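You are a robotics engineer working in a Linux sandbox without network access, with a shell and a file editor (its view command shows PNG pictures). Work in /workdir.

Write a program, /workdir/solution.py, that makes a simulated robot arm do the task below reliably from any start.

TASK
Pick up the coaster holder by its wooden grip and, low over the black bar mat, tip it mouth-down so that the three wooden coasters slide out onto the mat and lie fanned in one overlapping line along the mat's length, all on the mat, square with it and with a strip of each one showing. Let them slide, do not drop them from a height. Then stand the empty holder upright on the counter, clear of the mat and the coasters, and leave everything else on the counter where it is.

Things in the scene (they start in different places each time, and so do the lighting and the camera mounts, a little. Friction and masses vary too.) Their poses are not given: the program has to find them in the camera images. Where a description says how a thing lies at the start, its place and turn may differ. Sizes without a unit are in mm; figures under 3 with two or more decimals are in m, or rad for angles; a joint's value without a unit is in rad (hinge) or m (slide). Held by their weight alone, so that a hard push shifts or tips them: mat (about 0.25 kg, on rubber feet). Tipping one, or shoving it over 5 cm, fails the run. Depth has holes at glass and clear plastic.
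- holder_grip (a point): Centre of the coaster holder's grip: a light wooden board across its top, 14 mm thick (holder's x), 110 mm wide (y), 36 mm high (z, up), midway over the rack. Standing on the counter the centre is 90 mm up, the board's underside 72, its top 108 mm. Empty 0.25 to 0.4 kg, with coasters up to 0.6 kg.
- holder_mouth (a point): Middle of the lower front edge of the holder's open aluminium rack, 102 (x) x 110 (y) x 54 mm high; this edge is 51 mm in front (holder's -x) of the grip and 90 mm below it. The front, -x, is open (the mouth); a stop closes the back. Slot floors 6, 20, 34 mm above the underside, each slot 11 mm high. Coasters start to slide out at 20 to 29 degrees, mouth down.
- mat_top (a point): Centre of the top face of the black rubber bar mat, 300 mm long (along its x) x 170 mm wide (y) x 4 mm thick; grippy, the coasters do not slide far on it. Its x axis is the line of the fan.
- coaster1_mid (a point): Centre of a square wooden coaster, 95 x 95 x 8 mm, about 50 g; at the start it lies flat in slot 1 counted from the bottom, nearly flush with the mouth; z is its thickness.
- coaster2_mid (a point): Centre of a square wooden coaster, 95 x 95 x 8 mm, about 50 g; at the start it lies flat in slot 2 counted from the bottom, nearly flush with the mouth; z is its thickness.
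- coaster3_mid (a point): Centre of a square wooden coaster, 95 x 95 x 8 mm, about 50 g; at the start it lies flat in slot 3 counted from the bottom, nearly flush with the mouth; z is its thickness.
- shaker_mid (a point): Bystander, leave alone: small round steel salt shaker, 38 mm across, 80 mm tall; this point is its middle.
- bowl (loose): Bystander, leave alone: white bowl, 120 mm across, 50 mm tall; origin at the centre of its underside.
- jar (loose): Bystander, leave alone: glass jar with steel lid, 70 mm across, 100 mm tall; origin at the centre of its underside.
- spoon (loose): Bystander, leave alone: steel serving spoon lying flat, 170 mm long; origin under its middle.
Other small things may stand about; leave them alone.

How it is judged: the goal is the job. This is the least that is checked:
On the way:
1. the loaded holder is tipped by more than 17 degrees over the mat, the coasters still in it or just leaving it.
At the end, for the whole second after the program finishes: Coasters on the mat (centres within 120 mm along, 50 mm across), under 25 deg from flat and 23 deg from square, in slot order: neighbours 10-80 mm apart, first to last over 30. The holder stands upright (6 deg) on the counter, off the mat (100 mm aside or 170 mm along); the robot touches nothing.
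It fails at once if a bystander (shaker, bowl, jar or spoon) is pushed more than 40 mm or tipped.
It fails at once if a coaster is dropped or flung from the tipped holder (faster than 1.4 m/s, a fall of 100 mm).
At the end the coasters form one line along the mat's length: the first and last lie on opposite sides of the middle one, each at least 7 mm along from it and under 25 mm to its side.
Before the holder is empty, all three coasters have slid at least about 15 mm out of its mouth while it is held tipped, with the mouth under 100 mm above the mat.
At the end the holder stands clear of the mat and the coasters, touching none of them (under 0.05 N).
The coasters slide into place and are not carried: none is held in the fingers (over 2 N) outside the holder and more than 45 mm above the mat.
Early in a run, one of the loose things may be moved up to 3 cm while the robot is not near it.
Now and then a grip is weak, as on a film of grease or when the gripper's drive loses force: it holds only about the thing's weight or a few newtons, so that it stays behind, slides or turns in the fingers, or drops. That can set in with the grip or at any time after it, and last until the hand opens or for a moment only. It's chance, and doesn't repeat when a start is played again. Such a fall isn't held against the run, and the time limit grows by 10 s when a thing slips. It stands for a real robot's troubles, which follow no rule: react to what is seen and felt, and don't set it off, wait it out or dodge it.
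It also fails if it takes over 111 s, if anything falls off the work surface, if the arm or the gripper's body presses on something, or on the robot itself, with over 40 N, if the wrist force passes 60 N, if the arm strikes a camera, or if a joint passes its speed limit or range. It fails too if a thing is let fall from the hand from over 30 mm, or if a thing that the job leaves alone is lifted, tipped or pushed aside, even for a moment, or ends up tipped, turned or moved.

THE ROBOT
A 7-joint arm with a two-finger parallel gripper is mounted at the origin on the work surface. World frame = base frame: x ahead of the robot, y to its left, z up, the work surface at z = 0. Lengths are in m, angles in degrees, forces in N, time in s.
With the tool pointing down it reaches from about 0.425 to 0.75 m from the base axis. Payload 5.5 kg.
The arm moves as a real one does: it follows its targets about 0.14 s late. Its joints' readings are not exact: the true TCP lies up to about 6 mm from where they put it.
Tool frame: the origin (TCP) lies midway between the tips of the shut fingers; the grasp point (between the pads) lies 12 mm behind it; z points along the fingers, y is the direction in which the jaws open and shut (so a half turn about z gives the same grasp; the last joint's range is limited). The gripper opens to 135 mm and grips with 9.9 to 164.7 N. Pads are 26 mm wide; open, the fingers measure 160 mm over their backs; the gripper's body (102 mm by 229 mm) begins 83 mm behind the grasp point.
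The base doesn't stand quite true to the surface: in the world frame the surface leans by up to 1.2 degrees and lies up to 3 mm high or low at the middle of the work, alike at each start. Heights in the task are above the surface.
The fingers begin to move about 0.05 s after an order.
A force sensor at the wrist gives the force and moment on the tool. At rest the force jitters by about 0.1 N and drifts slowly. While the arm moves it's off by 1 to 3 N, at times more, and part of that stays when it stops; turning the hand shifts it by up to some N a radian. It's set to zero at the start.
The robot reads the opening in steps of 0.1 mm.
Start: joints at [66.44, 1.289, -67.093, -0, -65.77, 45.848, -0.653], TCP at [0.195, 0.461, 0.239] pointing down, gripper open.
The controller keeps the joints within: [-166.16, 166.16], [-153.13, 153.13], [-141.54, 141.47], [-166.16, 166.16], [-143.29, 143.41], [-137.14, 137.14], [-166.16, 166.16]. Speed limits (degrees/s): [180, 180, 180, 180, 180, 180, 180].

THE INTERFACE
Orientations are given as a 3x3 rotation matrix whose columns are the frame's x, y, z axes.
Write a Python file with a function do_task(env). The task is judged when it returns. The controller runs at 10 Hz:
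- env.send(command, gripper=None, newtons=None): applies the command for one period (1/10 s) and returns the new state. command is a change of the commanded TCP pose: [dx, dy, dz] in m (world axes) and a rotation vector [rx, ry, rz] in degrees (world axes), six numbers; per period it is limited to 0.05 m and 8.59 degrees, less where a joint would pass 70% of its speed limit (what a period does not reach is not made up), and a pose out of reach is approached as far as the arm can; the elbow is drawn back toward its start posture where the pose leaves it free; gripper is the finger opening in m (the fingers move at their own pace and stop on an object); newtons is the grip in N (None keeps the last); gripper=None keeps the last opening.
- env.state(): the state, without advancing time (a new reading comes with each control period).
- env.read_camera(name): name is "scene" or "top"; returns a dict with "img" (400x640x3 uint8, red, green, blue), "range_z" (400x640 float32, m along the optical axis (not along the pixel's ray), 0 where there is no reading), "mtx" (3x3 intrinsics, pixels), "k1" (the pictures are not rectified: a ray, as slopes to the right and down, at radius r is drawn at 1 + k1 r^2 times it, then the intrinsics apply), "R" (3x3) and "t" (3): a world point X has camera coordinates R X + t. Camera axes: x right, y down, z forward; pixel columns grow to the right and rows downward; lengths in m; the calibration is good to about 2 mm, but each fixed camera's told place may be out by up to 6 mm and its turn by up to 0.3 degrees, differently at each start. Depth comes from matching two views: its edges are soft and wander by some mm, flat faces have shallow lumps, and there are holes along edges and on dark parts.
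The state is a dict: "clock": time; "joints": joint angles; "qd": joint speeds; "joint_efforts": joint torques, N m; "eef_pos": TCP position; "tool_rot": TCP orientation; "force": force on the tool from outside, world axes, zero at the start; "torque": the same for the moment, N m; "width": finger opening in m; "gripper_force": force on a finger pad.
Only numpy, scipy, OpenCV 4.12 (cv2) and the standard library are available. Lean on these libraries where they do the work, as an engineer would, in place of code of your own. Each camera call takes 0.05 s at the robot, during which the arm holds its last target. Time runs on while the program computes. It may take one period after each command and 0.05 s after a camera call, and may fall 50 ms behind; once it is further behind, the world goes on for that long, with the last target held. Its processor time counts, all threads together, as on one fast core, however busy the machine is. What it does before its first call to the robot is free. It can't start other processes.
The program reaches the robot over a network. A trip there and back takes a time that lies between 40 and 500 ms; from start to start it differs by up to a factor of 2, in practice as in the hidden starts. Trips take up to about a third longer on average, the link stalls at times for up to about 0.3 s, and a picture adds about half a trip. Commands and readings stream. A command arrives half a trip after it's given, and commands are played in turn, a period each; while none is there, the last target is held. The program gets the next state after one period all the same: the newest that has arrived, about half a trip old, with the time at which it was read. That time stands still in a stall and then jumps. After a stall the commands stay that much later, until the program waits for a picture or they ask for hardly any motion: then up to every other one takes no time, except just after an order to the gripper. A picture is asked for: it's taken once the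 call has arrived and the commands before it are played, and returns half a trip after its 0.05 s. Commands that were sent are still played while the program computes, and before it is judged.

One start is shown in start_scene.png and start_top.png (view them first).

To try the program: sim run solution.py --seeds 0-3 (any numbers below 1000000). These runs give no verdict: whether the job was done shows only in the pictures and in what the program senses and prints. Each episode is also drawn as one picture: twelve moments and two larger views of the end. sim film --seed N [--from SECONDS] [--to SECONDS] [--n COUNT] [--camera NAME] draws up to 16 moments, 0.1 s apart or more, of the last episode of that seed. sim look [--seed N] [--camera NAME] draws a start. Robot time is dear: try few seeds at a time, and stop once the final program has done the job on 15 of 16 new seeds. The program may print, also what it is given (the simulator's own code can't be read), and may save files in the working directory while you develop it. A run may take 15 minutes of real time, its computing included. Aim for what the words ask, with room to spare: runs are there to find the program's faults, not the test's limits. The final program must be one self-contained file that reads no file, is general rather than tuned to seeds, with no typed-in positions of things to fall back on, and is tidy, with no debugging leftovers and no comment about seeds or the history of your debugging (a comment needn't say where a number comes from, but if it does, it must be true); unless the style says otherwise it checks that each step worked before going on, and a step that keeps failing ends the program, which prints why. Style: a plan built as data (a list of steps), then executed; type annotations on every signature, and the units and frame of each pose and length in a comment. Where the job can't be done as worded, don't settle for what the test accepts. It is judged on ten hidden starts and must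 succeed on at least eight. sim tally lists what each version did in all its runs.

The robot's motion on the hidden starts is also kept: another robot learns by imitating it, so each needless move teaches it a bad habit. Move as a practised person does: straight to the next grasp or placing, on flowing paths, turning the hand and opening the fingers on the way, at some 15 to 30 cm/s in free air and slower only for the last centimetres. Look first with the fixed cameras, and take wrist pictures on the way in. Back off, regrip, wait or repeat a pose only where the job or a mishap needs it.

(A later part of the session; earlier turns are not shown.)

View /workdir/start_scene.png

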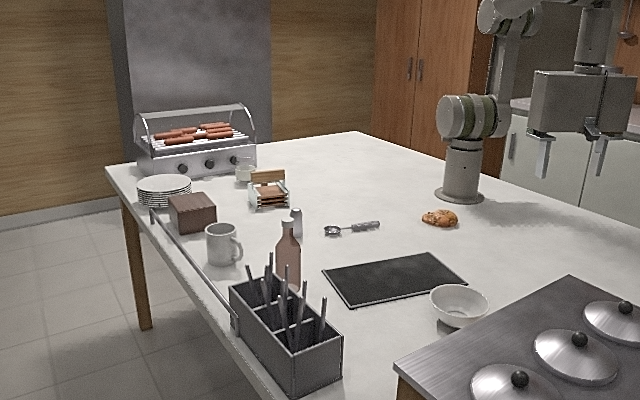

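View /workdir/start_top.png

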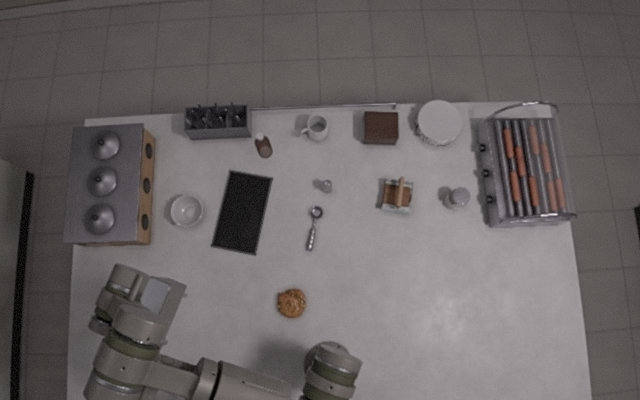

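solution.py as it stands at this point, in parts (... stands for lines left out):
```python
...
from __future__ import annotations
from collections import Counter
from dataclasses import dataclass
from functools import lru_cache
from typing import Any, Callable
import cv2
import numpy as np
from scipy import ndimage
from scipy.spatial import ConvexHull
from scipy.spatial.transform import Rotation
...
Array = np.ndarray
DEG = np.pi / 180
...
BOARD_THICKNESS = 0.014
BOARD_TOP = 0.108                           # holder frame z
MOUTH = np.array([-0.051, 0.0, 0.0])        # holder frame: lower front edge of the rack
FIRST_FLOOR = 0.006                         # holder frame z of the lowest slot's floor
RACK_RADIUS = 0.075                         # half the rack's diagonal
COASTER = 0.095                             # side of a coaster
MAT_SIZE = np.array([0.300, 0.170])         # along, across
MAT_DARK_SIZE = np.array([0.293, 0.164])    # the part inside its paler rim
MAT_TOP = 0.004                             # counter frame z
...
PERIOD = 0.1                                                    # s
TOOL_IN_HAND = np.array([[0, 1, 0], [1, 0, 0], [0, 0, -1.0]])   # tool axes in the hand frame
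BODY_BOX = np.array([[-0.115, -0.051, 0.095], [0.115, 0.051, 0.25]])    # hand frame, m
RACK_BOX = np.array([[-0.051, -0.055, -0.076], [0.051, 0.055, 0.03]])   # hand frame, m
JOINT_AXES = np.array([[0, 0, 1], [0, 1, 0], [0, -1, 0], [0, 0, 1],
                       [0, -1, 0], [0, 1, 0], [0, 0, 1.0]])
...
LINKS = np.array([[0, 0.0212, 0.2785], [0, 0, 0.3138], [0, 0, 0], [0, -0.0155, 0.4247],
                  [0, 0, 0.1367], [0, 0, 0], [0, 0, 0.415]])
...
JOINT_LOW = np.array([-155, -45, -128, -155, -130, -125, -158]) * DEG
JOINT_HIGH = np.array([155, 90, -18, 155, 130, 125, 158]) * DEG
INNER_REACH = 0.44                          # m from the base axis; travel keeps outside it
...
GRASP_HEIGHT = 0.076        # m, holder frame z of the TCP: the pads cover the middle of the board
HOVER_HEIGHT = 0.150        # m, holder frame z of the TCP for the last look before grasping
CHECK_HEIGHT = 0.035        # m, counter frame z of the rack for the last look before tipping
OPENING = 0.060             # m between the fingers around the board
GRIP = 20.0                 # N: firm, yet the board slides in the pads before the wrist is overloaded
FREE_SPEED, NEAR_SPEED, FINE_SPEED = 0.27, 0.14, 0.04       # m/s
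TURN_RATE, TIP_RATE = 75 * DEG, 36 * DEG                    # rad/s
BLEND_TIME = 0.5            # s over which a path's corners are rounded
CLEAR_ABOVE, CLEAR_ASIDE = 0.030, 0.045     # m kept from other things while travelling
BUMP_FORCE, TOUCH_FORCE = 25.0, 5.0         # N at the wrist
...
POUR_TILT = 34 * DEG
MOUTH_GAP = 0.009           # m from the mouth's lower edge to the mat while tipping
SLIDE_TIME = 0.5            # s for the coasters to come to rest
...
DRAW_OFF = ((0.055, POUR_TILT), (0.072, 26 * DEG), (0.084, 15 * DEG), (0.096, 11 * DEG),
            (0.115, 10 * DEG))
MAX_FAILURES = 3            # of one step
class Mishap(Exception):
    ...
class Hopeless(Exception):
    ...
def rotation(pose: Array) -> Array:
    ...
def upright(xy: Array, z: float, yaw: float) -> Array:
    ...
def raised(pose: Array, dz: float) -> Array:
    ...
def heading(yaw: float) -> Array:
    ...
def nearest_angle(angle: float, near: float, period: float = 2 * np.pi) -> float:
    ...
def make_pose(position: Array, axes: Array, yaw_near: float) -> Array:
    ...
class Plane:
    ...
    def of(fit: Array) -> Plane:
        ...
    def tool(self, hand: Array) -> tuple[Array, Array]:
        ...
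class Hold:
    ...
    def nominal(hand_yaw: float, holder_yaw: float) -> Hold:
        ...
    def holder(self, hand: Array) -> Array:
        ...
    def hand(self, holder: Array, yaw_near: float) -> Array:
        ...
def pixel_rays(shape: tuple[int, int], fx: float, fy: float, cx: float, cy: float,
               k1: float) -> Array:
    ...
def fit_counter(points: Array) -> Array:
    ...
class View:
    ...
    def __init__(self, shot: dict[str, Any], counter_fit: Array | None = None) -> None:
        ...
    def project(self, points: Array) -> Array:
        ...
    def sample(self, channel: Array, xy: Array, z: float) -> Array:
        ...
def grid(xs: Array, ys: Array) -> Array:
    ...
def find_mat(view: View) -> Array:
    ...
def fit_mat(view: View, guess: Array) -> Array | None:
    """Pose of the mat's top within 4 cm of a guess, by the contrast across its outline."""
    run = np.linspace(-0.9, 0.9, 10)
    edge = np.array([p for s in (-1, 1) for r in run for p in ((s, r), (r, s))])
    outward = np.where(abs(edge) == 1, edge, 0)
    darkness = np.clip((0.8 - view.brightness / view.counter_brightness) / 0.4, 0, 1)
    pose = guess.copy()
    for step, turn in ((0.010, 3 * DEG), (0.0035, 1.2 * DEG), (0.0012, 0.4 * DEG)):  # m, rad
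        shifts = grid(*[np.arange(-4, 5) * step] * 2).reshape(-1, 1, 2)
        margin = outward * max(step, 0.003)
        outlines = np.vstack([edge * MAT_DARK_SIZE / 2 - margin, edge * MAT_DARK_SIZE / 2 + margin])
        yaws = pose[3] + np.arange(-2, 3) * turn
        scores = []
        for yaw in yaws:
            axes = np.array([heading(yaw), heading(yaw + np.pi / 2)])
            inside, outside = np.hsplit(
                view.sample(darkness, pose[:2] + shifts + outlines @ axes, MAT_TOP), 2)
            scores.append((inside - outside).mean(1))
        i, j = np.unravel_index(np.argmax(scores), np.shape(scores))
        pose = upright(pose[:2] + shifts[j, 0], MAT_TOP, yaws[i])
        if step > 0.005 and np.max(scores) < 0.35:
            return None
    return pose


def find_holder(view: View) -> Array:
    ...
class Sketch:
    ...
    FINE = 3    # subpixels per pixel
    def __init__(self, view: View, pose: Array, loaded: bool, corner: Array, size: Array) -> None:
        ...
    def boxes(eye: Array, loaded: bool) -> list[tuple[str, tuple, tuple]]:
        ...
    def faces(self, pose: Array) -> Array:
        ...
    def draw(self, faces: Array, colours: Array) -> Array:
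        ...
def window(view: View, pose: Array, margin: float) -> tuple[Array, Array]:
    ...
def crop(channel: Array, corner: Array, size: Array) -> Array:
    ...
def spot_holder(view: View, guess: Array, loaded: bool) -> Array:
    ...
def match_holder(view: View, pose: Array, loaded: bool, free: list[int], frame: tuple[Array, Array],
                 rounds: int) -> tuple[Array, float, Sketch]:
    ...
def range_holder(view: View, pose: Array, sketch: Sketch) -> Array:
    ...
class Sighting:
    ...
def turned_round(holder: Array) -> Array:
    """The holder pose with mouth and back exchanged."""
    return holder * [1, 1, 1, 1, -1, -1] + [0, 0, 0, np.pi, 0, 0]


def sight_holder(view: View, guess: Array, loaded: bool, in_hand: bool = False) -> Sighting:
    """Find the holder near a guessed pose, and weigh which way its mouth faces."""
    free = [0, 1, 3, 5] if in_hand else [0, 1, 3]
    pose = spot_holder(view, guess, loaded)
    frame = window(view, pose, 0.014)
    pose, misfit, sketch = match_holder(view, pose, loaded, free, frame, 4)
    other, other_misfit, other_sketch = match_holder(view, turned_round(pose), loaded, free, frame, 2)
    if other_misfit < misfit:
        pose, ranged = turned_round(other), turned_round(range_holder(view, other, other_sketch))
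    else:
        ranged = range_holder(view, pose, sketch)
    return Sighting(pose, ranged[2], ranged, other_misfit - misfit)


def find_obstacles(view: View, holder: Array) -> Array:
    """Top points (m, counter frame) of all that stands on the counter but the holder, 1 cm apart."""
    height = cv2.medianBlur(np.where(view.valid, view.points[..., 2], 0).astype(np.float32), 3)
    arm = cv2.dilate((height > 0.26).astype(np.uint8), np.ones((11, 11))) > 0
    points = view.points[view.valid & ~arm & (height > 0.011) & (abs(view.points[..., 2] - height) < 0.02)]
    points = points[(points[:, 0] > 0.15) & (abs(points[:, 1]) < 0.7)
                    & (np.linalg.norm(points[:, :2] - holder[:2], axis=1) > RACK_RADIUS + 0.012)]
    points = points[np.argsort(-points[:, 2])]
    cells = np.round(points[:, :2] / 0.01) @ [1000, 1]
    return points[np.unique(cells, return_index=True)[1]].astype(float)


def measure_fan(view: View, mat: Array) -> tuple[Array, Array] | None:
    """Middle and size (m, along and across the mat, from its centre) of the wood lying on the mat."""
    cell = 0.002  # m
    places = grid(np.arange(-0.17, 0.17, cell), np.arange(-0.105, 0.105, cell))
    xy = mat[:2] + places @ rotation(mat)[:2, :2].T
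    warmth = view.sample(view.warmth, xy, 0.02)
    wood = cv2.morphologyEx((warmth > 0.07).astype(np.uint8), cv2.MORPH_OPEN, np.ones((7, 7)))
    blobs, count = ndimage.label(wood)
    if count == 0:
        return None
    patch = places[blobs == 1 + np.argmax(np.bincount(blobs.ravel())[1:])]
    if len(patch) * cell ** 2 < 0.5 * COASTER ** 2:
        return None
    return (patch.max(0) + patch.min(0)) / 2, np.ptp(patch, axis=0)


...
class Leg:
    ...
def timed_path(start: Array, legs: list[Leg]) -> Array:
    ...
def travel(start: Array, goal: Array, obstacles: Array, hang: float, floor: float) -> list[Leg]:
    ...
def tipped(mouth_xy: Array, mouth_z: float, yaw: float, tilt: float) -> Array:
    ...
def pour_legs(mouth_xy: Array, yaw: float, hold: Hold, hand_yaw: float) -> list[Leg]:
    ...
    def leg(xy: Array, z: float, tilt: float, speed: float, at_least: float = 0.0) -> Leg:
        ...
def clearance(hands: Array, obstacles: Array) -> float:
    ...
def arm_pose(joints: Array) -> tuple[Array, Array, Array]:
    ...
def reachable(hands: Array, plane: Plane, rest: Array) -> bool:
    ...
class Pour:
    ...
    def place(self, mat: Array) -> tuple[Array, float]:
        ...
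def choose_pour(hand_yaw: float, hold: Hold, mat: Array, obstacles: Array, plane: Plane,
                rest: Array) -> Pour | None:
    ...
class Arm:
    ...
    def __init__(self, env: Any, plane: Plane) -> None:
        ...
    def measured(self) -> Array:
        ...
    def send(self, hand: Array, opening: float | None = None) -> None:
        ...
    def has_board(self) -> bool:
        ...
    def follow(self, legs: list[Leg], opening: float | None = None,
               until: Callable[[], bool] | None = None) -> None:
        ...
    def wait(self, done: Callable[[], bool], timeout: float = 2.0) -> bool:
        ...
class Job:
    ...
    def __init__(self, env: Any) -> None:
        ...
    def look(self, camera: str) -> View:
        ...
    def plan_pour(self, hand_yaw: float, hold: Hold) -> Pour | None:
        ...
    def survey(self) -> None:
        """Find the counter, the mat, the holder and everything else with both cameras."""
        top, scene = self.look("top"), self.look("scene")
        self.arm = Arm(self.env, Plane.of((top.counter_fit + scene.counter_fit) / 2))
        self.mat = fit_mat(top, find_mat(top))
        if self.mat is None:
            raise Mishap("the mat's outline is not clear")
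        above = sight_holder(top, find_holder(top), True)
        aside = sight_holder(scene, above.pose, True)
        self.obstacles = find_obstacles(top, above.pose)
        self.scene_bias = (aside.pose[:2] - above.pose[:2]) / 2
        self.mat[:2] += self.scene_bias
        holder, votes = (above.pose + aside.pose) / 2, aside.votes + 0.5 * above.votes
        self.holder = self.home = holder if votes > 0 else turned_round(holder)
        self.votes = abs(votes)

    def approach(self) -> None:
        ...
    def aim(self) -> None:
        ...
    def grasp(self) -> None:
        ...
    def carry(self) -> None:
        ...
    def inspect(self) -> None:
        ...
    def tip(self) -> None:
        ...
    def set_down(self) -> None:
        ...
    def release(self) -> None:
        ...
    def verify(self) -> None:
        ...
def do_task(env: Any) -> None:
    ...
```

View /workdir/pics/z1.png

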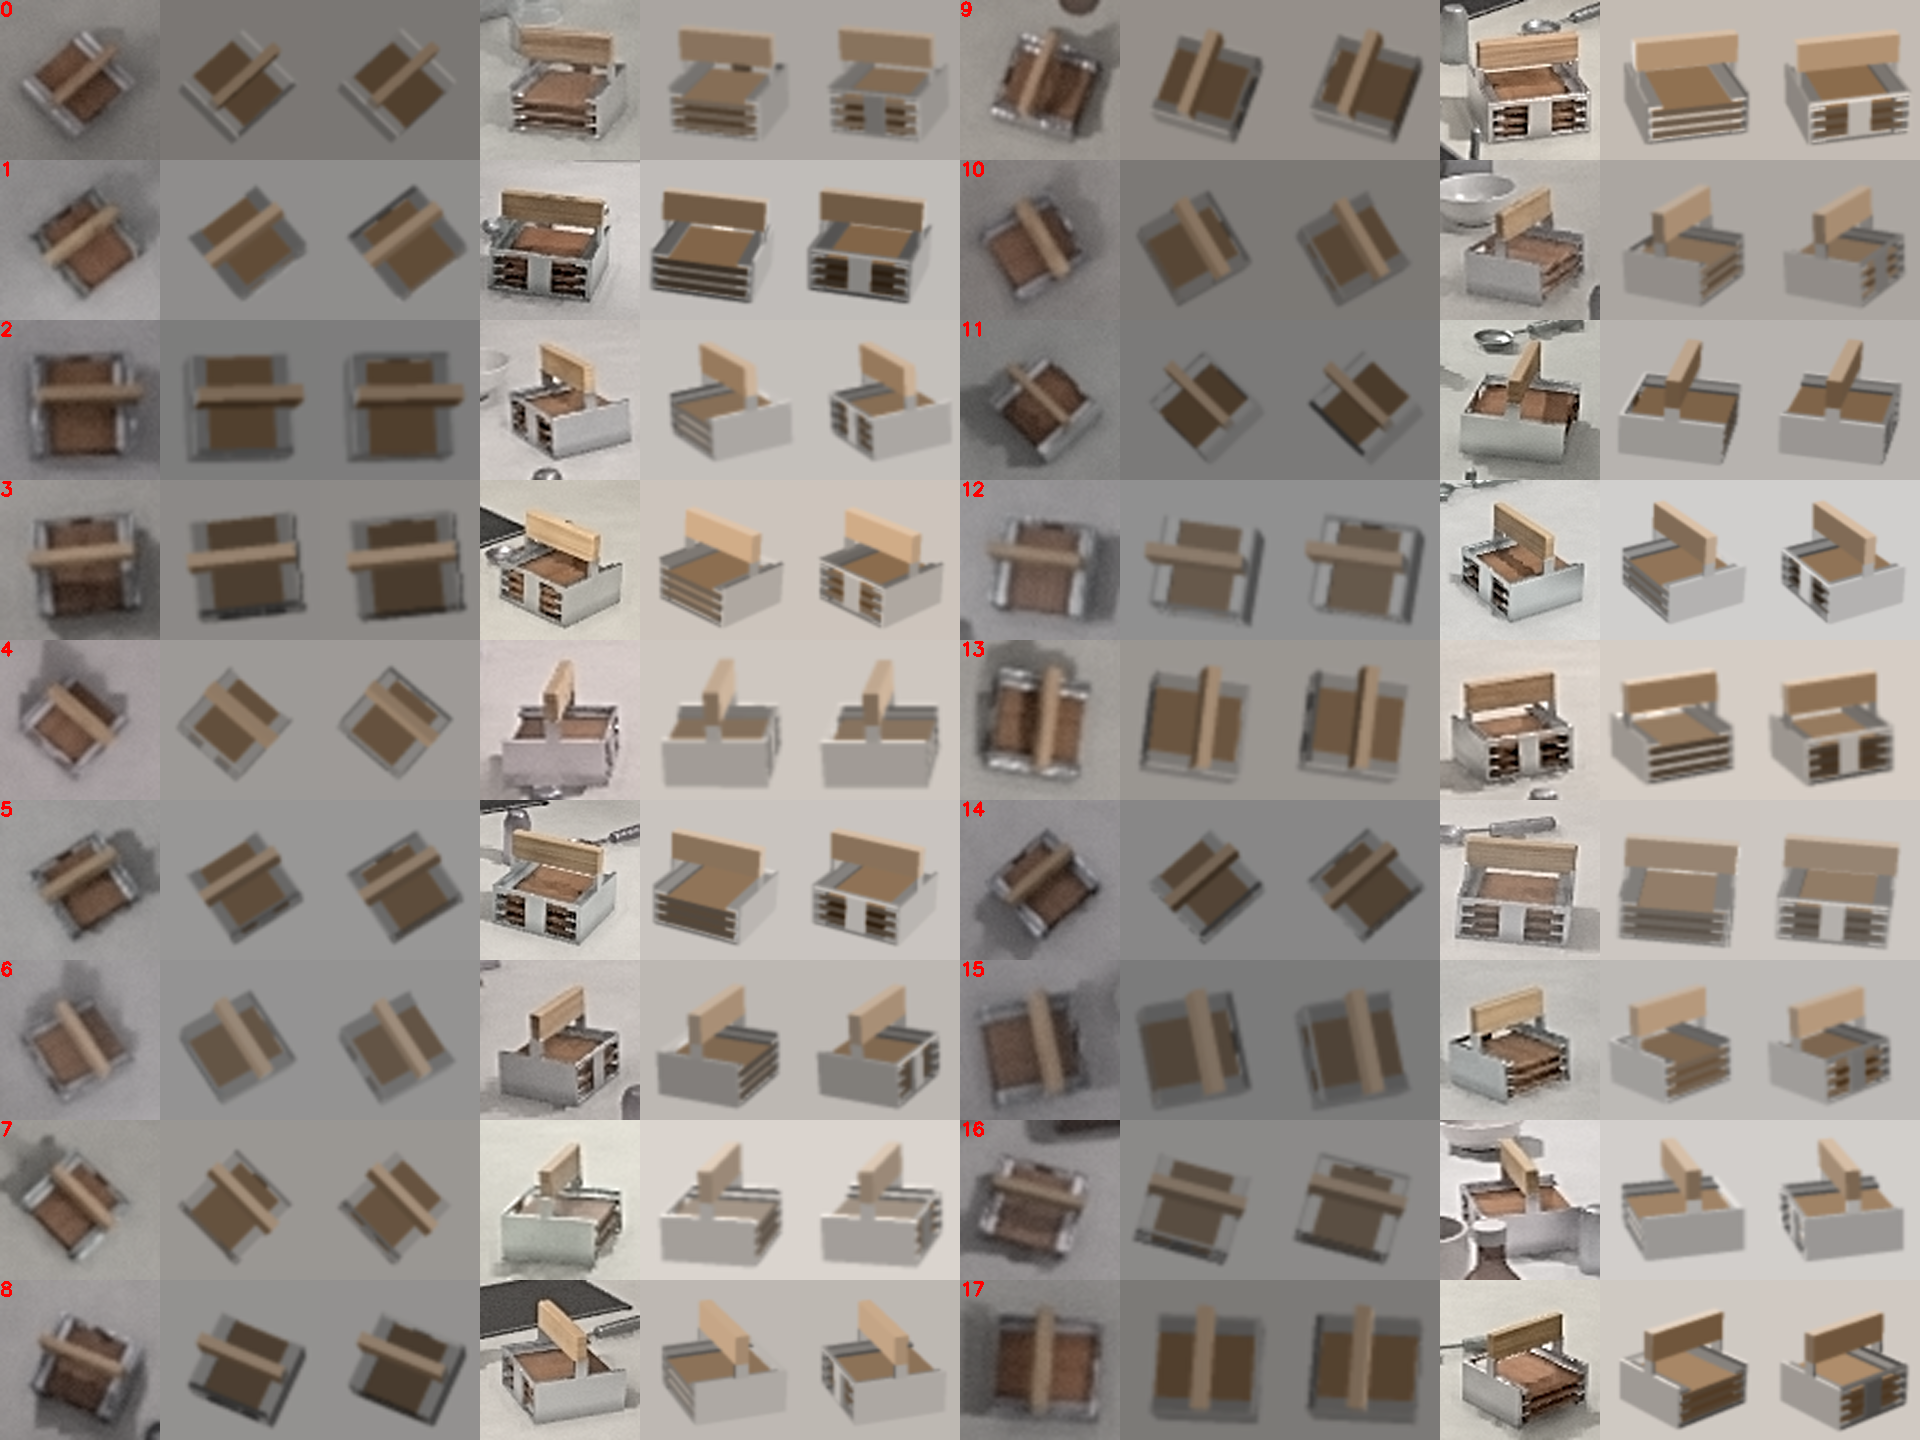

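```bash
cd /workdir; python3 - <<'E'
s=open('solution.py').read()
s=s.replace("""    return holder * [1, 1, 1, 1, -1, -1] + [0, 0, 0, np.pi, 0, 0]
""","""    return holder * [1, 1, 1, 1, -1, -1] - [0, 0, 0, np.copysign(np.pi, holder[3]), 0, 0]
""")
s=s.replace("""    return Sighting(pose, ranged[2], ranged, other_misfit - misfit)""","""    pose[3] = ranged[3] = nearest_angle(pose[3], guess[3])
    return Sighting(pose, ranged[2], ranged, other_misfit - misfit)""")
s=s.replace("outlines @ axes, MAT_TOP), 2)","outlines @ axes, MAT_TOP / 3), 2)")
s=s.replace("""    pose = guess.copy()
""","""    pose = guess.copy()     # its dark sides show too, so the outline is sought below its top
""")
a=s.index("def find_obstacles"); b=s.index("def measure_fan")
s=s[:a]+'''def find_obstacles(view: View, holder: Array, mat: Array) -> Array:
    """Top points (m, counter frame, 1 cm apart) of all that stands about the holder and the mat."""
    height = cv2.medianBlur(np.where(view.valid, view.points[..., 2], 0).astype(np.float32), 3)
    arm = cv2.dilate((height > 0.26).astype(np.uint8), np.ones((11, 11))) > 0
    solid = cv2.morphologyEx((height > 0.012).astype(np.uint8), cv2.MORPH_OPEN, np.ones((3, 3))) > 0
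    points = view.points[view.valid & ~arm & solid & (abs(view.points[..., 2] - height) < 0.02)]
    on_mat = (abs((points - mat[:3]) @ rotation(mat)) < [*MAT_SIZE / 2 + 0.01, 0.02]).all(1)
    on_holder = np.linalg.norm(points[:, :2] - holder[:2], axis=1) < RACK_RADIUS + 0.012
    points = points[(points[:, 0] > 0.15) & (abs(points[:, 1]) < 0.7) & ~on_mat & ~on_holder]
    points = points[np.argsort(-points[:, 2])]
    cells = np.round(points[:, :2] / 0.01) @ [1000, 1]
    return points[np.unique(cells, return_index=True)[1]].astype(float)


'''+s[b:]
s=s.replace("find_obstacles(top, above.pose)","find_obstacles(top, above.pose, self.mat)")
open('solution.py','w').write(s)
E
OMP_NUM_THREADS=1 python3 dev/t3.py
```

View /workdir/pics/z1.png

```text
0 0.11 0.02 [ 577.1 -251.7 -138.5] v 40 342 z -0.2 -0.1 roll 0.0 mat [611.9 142.2 -16.4] [-7.  -3.5  0.4] pour -0.045 3 turn -58 room 45 [-1.4 -4.5 -3.6]
1 0.11 0.04 [529.2 141.9  37.1] v 192 687 z 0.1 -0.7 roll -0.6 mat [ 615.9 -135.9   15.7] [-5.4 -3.6  2.8] pour -0.045 0 turn -21 room 43 [ 4.   0.1 -0.4]
2 0.08 0.03 [ 510.5 -268.2   -3.8] v 112 114 z -0.0 -1.3 roll 0.1 mat [476.9  81.5 -14. ] [-5.6  3.9  0. ] pour -0.022 0 turn -10 room 42 [-3.2  0.7 -1. ]
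3 0.10 0.01 [501.1 117.4   6.5] v 142 449 z -0.7 -0.6 roll -0.5 mat [ 546.7 -144.1    3.1] [ 2.9  1.4 -0.8] pour 0.0 0 turn -3 room 55 [ 5.9  9.1 -3.3]
4 0.08 0.01 [ 571.1 -223.6  -38.1] v -12 -0 z -2.1 -0.2 roll -1.1 mat [690.4 123.3 -14.9] [-8.3 -0.6 -0.2] pour 0.0 0 turn 23 room 67 [8.6 9.4 4. ]
5 0.10 0.05 [639.2 145.9  28.9] v 136 812 z 1.0 0.2 roll -1.0 mat [ 576.3 -257.3   -7.5] [-4.5 -8.2  0.4] pour -0.045 0 turn -36 room 57 [4.9 2.4 0.1]
6 0.12 0.07 [ 603.7 -192.9  122.3] v 37 172 z -0.5 -1.2 roll 0.4 mat [624.  236.7  -3.7] [-8.4  2.6  0. ] pour -0.022 0 turn -126 room 53 [8.5 2.7 2. ]
7 0.08 0.02 [ 506.6 -257.1  -49.5] v 121 77 z 0.5 -2.3 roll 0.4 mat [573.6 153.7   9.9] [ -9.7 -10.5   0.4] pour -0.022 0 turn 59 room 48 [10.6 11.3  0.7]
8 0.10 0.01 [575.2 188.3 161.8] v -75 146 z 1.0 1.5 roll 2.0 mat [466.  -68.2  -9.4] [-9.6  0.3 -0.8] pour 0.0 3 turn 9 room 84 [5.4 9.2 0.4]
9 0.11 0.03 [680.8 206.7  70.1] v 142 890 z -0.3 -1.3 roll 0.4 mat [ 619.3 -142.2    9.5] [-2.  -2.9  3.4] pour -0.045 0 turn -61 room 46 [-1.4  2.9  0.8]
10 0.09 0.01 [ 602.1 -254.3  -58.7] v 86 190 z -2.1 -1.0 roll -0.2 mat [709.6  89.3 -12.1] [-1.6  0.7 -0.4] pour 0.0 0 turn 47 room 46 [4.5 8.  2. ]
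11 0.11 0.02 [666.3 258.3 -48.1] v 40 144 z 0.3 -1.5 roll -0.7 mat [ 613.5 -207.5  -11.3] [ 1.6 -1.6 -1.6] pour -0.045 0 turn 37 room 48 [ 8.3  8.5 -1. ]
12 0.11 0.04 [616.4 303.9  -8.8] v 91 500 z -3.5 -1.6 roll -0.3 mat [ 634.4 -284.8   -7.9] [ -2.  -10.9   1.2] pour -0.022 0 turn 1 room 44 [ 1.7  4.  -0.2]
13 0.09 0.01 [ 470.7 -289.2   83.4] v 53 365 z -0.7 -2.7 roll -0.0 mat [548.1 123.6 -15.9] [ 1.1  2.4 -0.4] pour 0.0 3 turn 81 room 82 [ 4.6 -1.2  2.6]
14 0.10 0.04 [565.1 199.3  44.9] v 124 571 z -2.4 -0.7 roll -0.8 mat [ 632.8 -284.7   12.5] [-5.8 -1.8  0.8] pour -0.045 0 turn -32 room 37 [ 6.   5.9 -0.5]
15 0.09 0.01 [ 496.4 -341.2  -78.7] v 141 241 z -2.8 0.8 roll 0.8 mat [578.9 220.9  -4.4] [3.8 8.6 0.4] pour 0.0 0 turn 74 room 65 [15.4  4.6  3.5]
16 0.09 0.02 [ 654.7 -125.1  -14.4] v 118 55 z 1.6 -1.4 roll -1.2 mat [522.4 184.8 -15.6] [-5.4  6.3 -0.6] pour 0.0 0 turn -1 room 78 [ 2.   3.6 -0.2]
17 0.10 0.03 [504.6 136.2 -88.5] v 18 378 z 0.9 -2.2 roll 0.0 mat [ 580.6 -231.3   -5. ] [-8.   5.9 -0.4] pour -0.045 0 turn 84 room 46 [ 7.2 10.8  1.3]
18 0.11 0.04 [624.2 233.8 125.3] v -11 100 z 0.4 -2.1 roll 1.0 mat [ 599.5 -197.1  -14.1] [ -7.2 -13.3   0.4] pour -0.045 0 turn -139 room 53 [4.9 8.4 0. ]
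19 0.13 0.07 [ 519.8  364.2 -163.5] v 59 499 z -2.5 -1.1 roll -1.0 mat [ 577.2 -263.9  -15.1] [-0.   0.6  0. ] pour -0.022 0 turn 148 room 49 [-1.   3.2 -3.5]
20 0.11 0.02 [522.7 264.2 109.6] v 92 161 z -0.0 -2.6 roll -1.6 mat [ 576.7 -209.7    0.4] [-5.3  5.4  0.2] pour -0.045 3 turn 71 room 108 [6.9 7.8 1.6]
21 0.09 0.05 [ 495.5 -206.8  104.9] v 48 253 z 0.9 -1.3 roll 0.4 mat [622.  265.8 -14.4] [-3.4  4.8  0.4] pour 0.0 0 turn -119 room 20 [ 1.5 -1.   0.1]
22 0.13 0.01 [566.9 178.9 -77.1] v 67 369 z -1.7 -0.2 roll 0.3 mat [ 496.  -215.8    5.4] [-6.7 -0.4 -0.4] pour 0.0 0 turn 82 room 99 [-1.7  8.   4.2]
23 0.08 0.02 [ 498.7 -127.8  151.6] v 25 -1 z 2.0 -1.1 roll 0.0 mat [532.5 339.  -14. ] [-4.3  3.1  0.6] pour -0.022 3 turn 14 room 69 [ 9.7 15.5 -0.7]
24 0.10 0.02 [609.9 152.   69.4] v 89 992 z -0.6 0.0 roll 0.4 mat [ 542.7 -118.3    0.4] [ 2.6  2.1 -0.4] pour 0.0 0 turn -69 room 76 [8.5 1.1 0.9]
25 0.08 0.01 [ 455.3 -298.6 -139.4] v 29 255 z -1.8 1.1 roll 1.4 mat [581.   99.4  -4.5] [6.6 3.  0. ] pour -0.022 3 turn -45 room 84 [1.2 5.6 2.8]
26 0.11 0.02 [ 605.3 -125.9  164.7] v 18 145 z 2.4 1.9 roll 0.4 mat [517.6 306.8   7.1] [ 0.6 -5.8 -0.8] pour -0.022 3 turn 22 room 69 [12.5 19.3 -3.1]
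27 0.13 0.06 [551.4 187.  177.5] v 37 462 z -1.0 -0.1 roll -0.7 mat [ 642.6 -131.4   -5.9] [ 1.3 -0.7 -0.4] pour 0.0 0 turn -183 room 50 [ 4.9 12.  -0.9]
28 0.08 0.01 [ 551.  -109.4  104.7] v 38 281 z -2.3 -1.1 roll -0.3 mat [536.5 175.7 -15.8] [-5.2  0.7  0.4] pour 0.0 3 turn 59 room 73 [8.  6.3 6. ]
29 0.13 0.02 [ 503.6 -259.8 -149.3] v 19 399 z 0.3 0.3 roll 0.5 mat [451.  170.7  -7.9] [6.9 2.2 0. ] pour 0.0 3 turn -39 room 115 [ 0.7  7.3 -3.4]
30 0.10 0.01 [ 614.1 -222.2   77.8] v -14 385 z -0.7 -0.7 roll 0.0 mat [554.5 170.7   3.2] [-7.3  0.4 -0.8] pour 0.0 0 turn -75 room 50 [ 5.1  5.5 -4.5]
31 0.10 0.01 [507.8 195.6 103. ] v 88 358 z -0.2 -0.9 roll -0.1 mat [ 565.  -104.1   -6. ] [ -7.9 -12.5   0.8] pour -0.022 3 turn 71 room 64 [5.4 2.1 1.8]
32 0.10 0.03 [661.  272.4 107.8] v 46 321 z -0.1 -2.6 roll -0.9 mat [ 601.3 -272.9   -1.2] [-1.6  1.2 -0.2] pour -0.045 0 turn -109 room 49 [4.7 4.9 1. ]
33 0.10 0.02 [626.9 212.5  27.1] v 153 649 z -0.7 -0.1 roll 0.0 mat [ 557.5 -140.3   -8.7] [-4.4 -0.7 -0.6] pour -0.022 0 turn -36 room 50 [ 3.3  3.7 -2.8]
```

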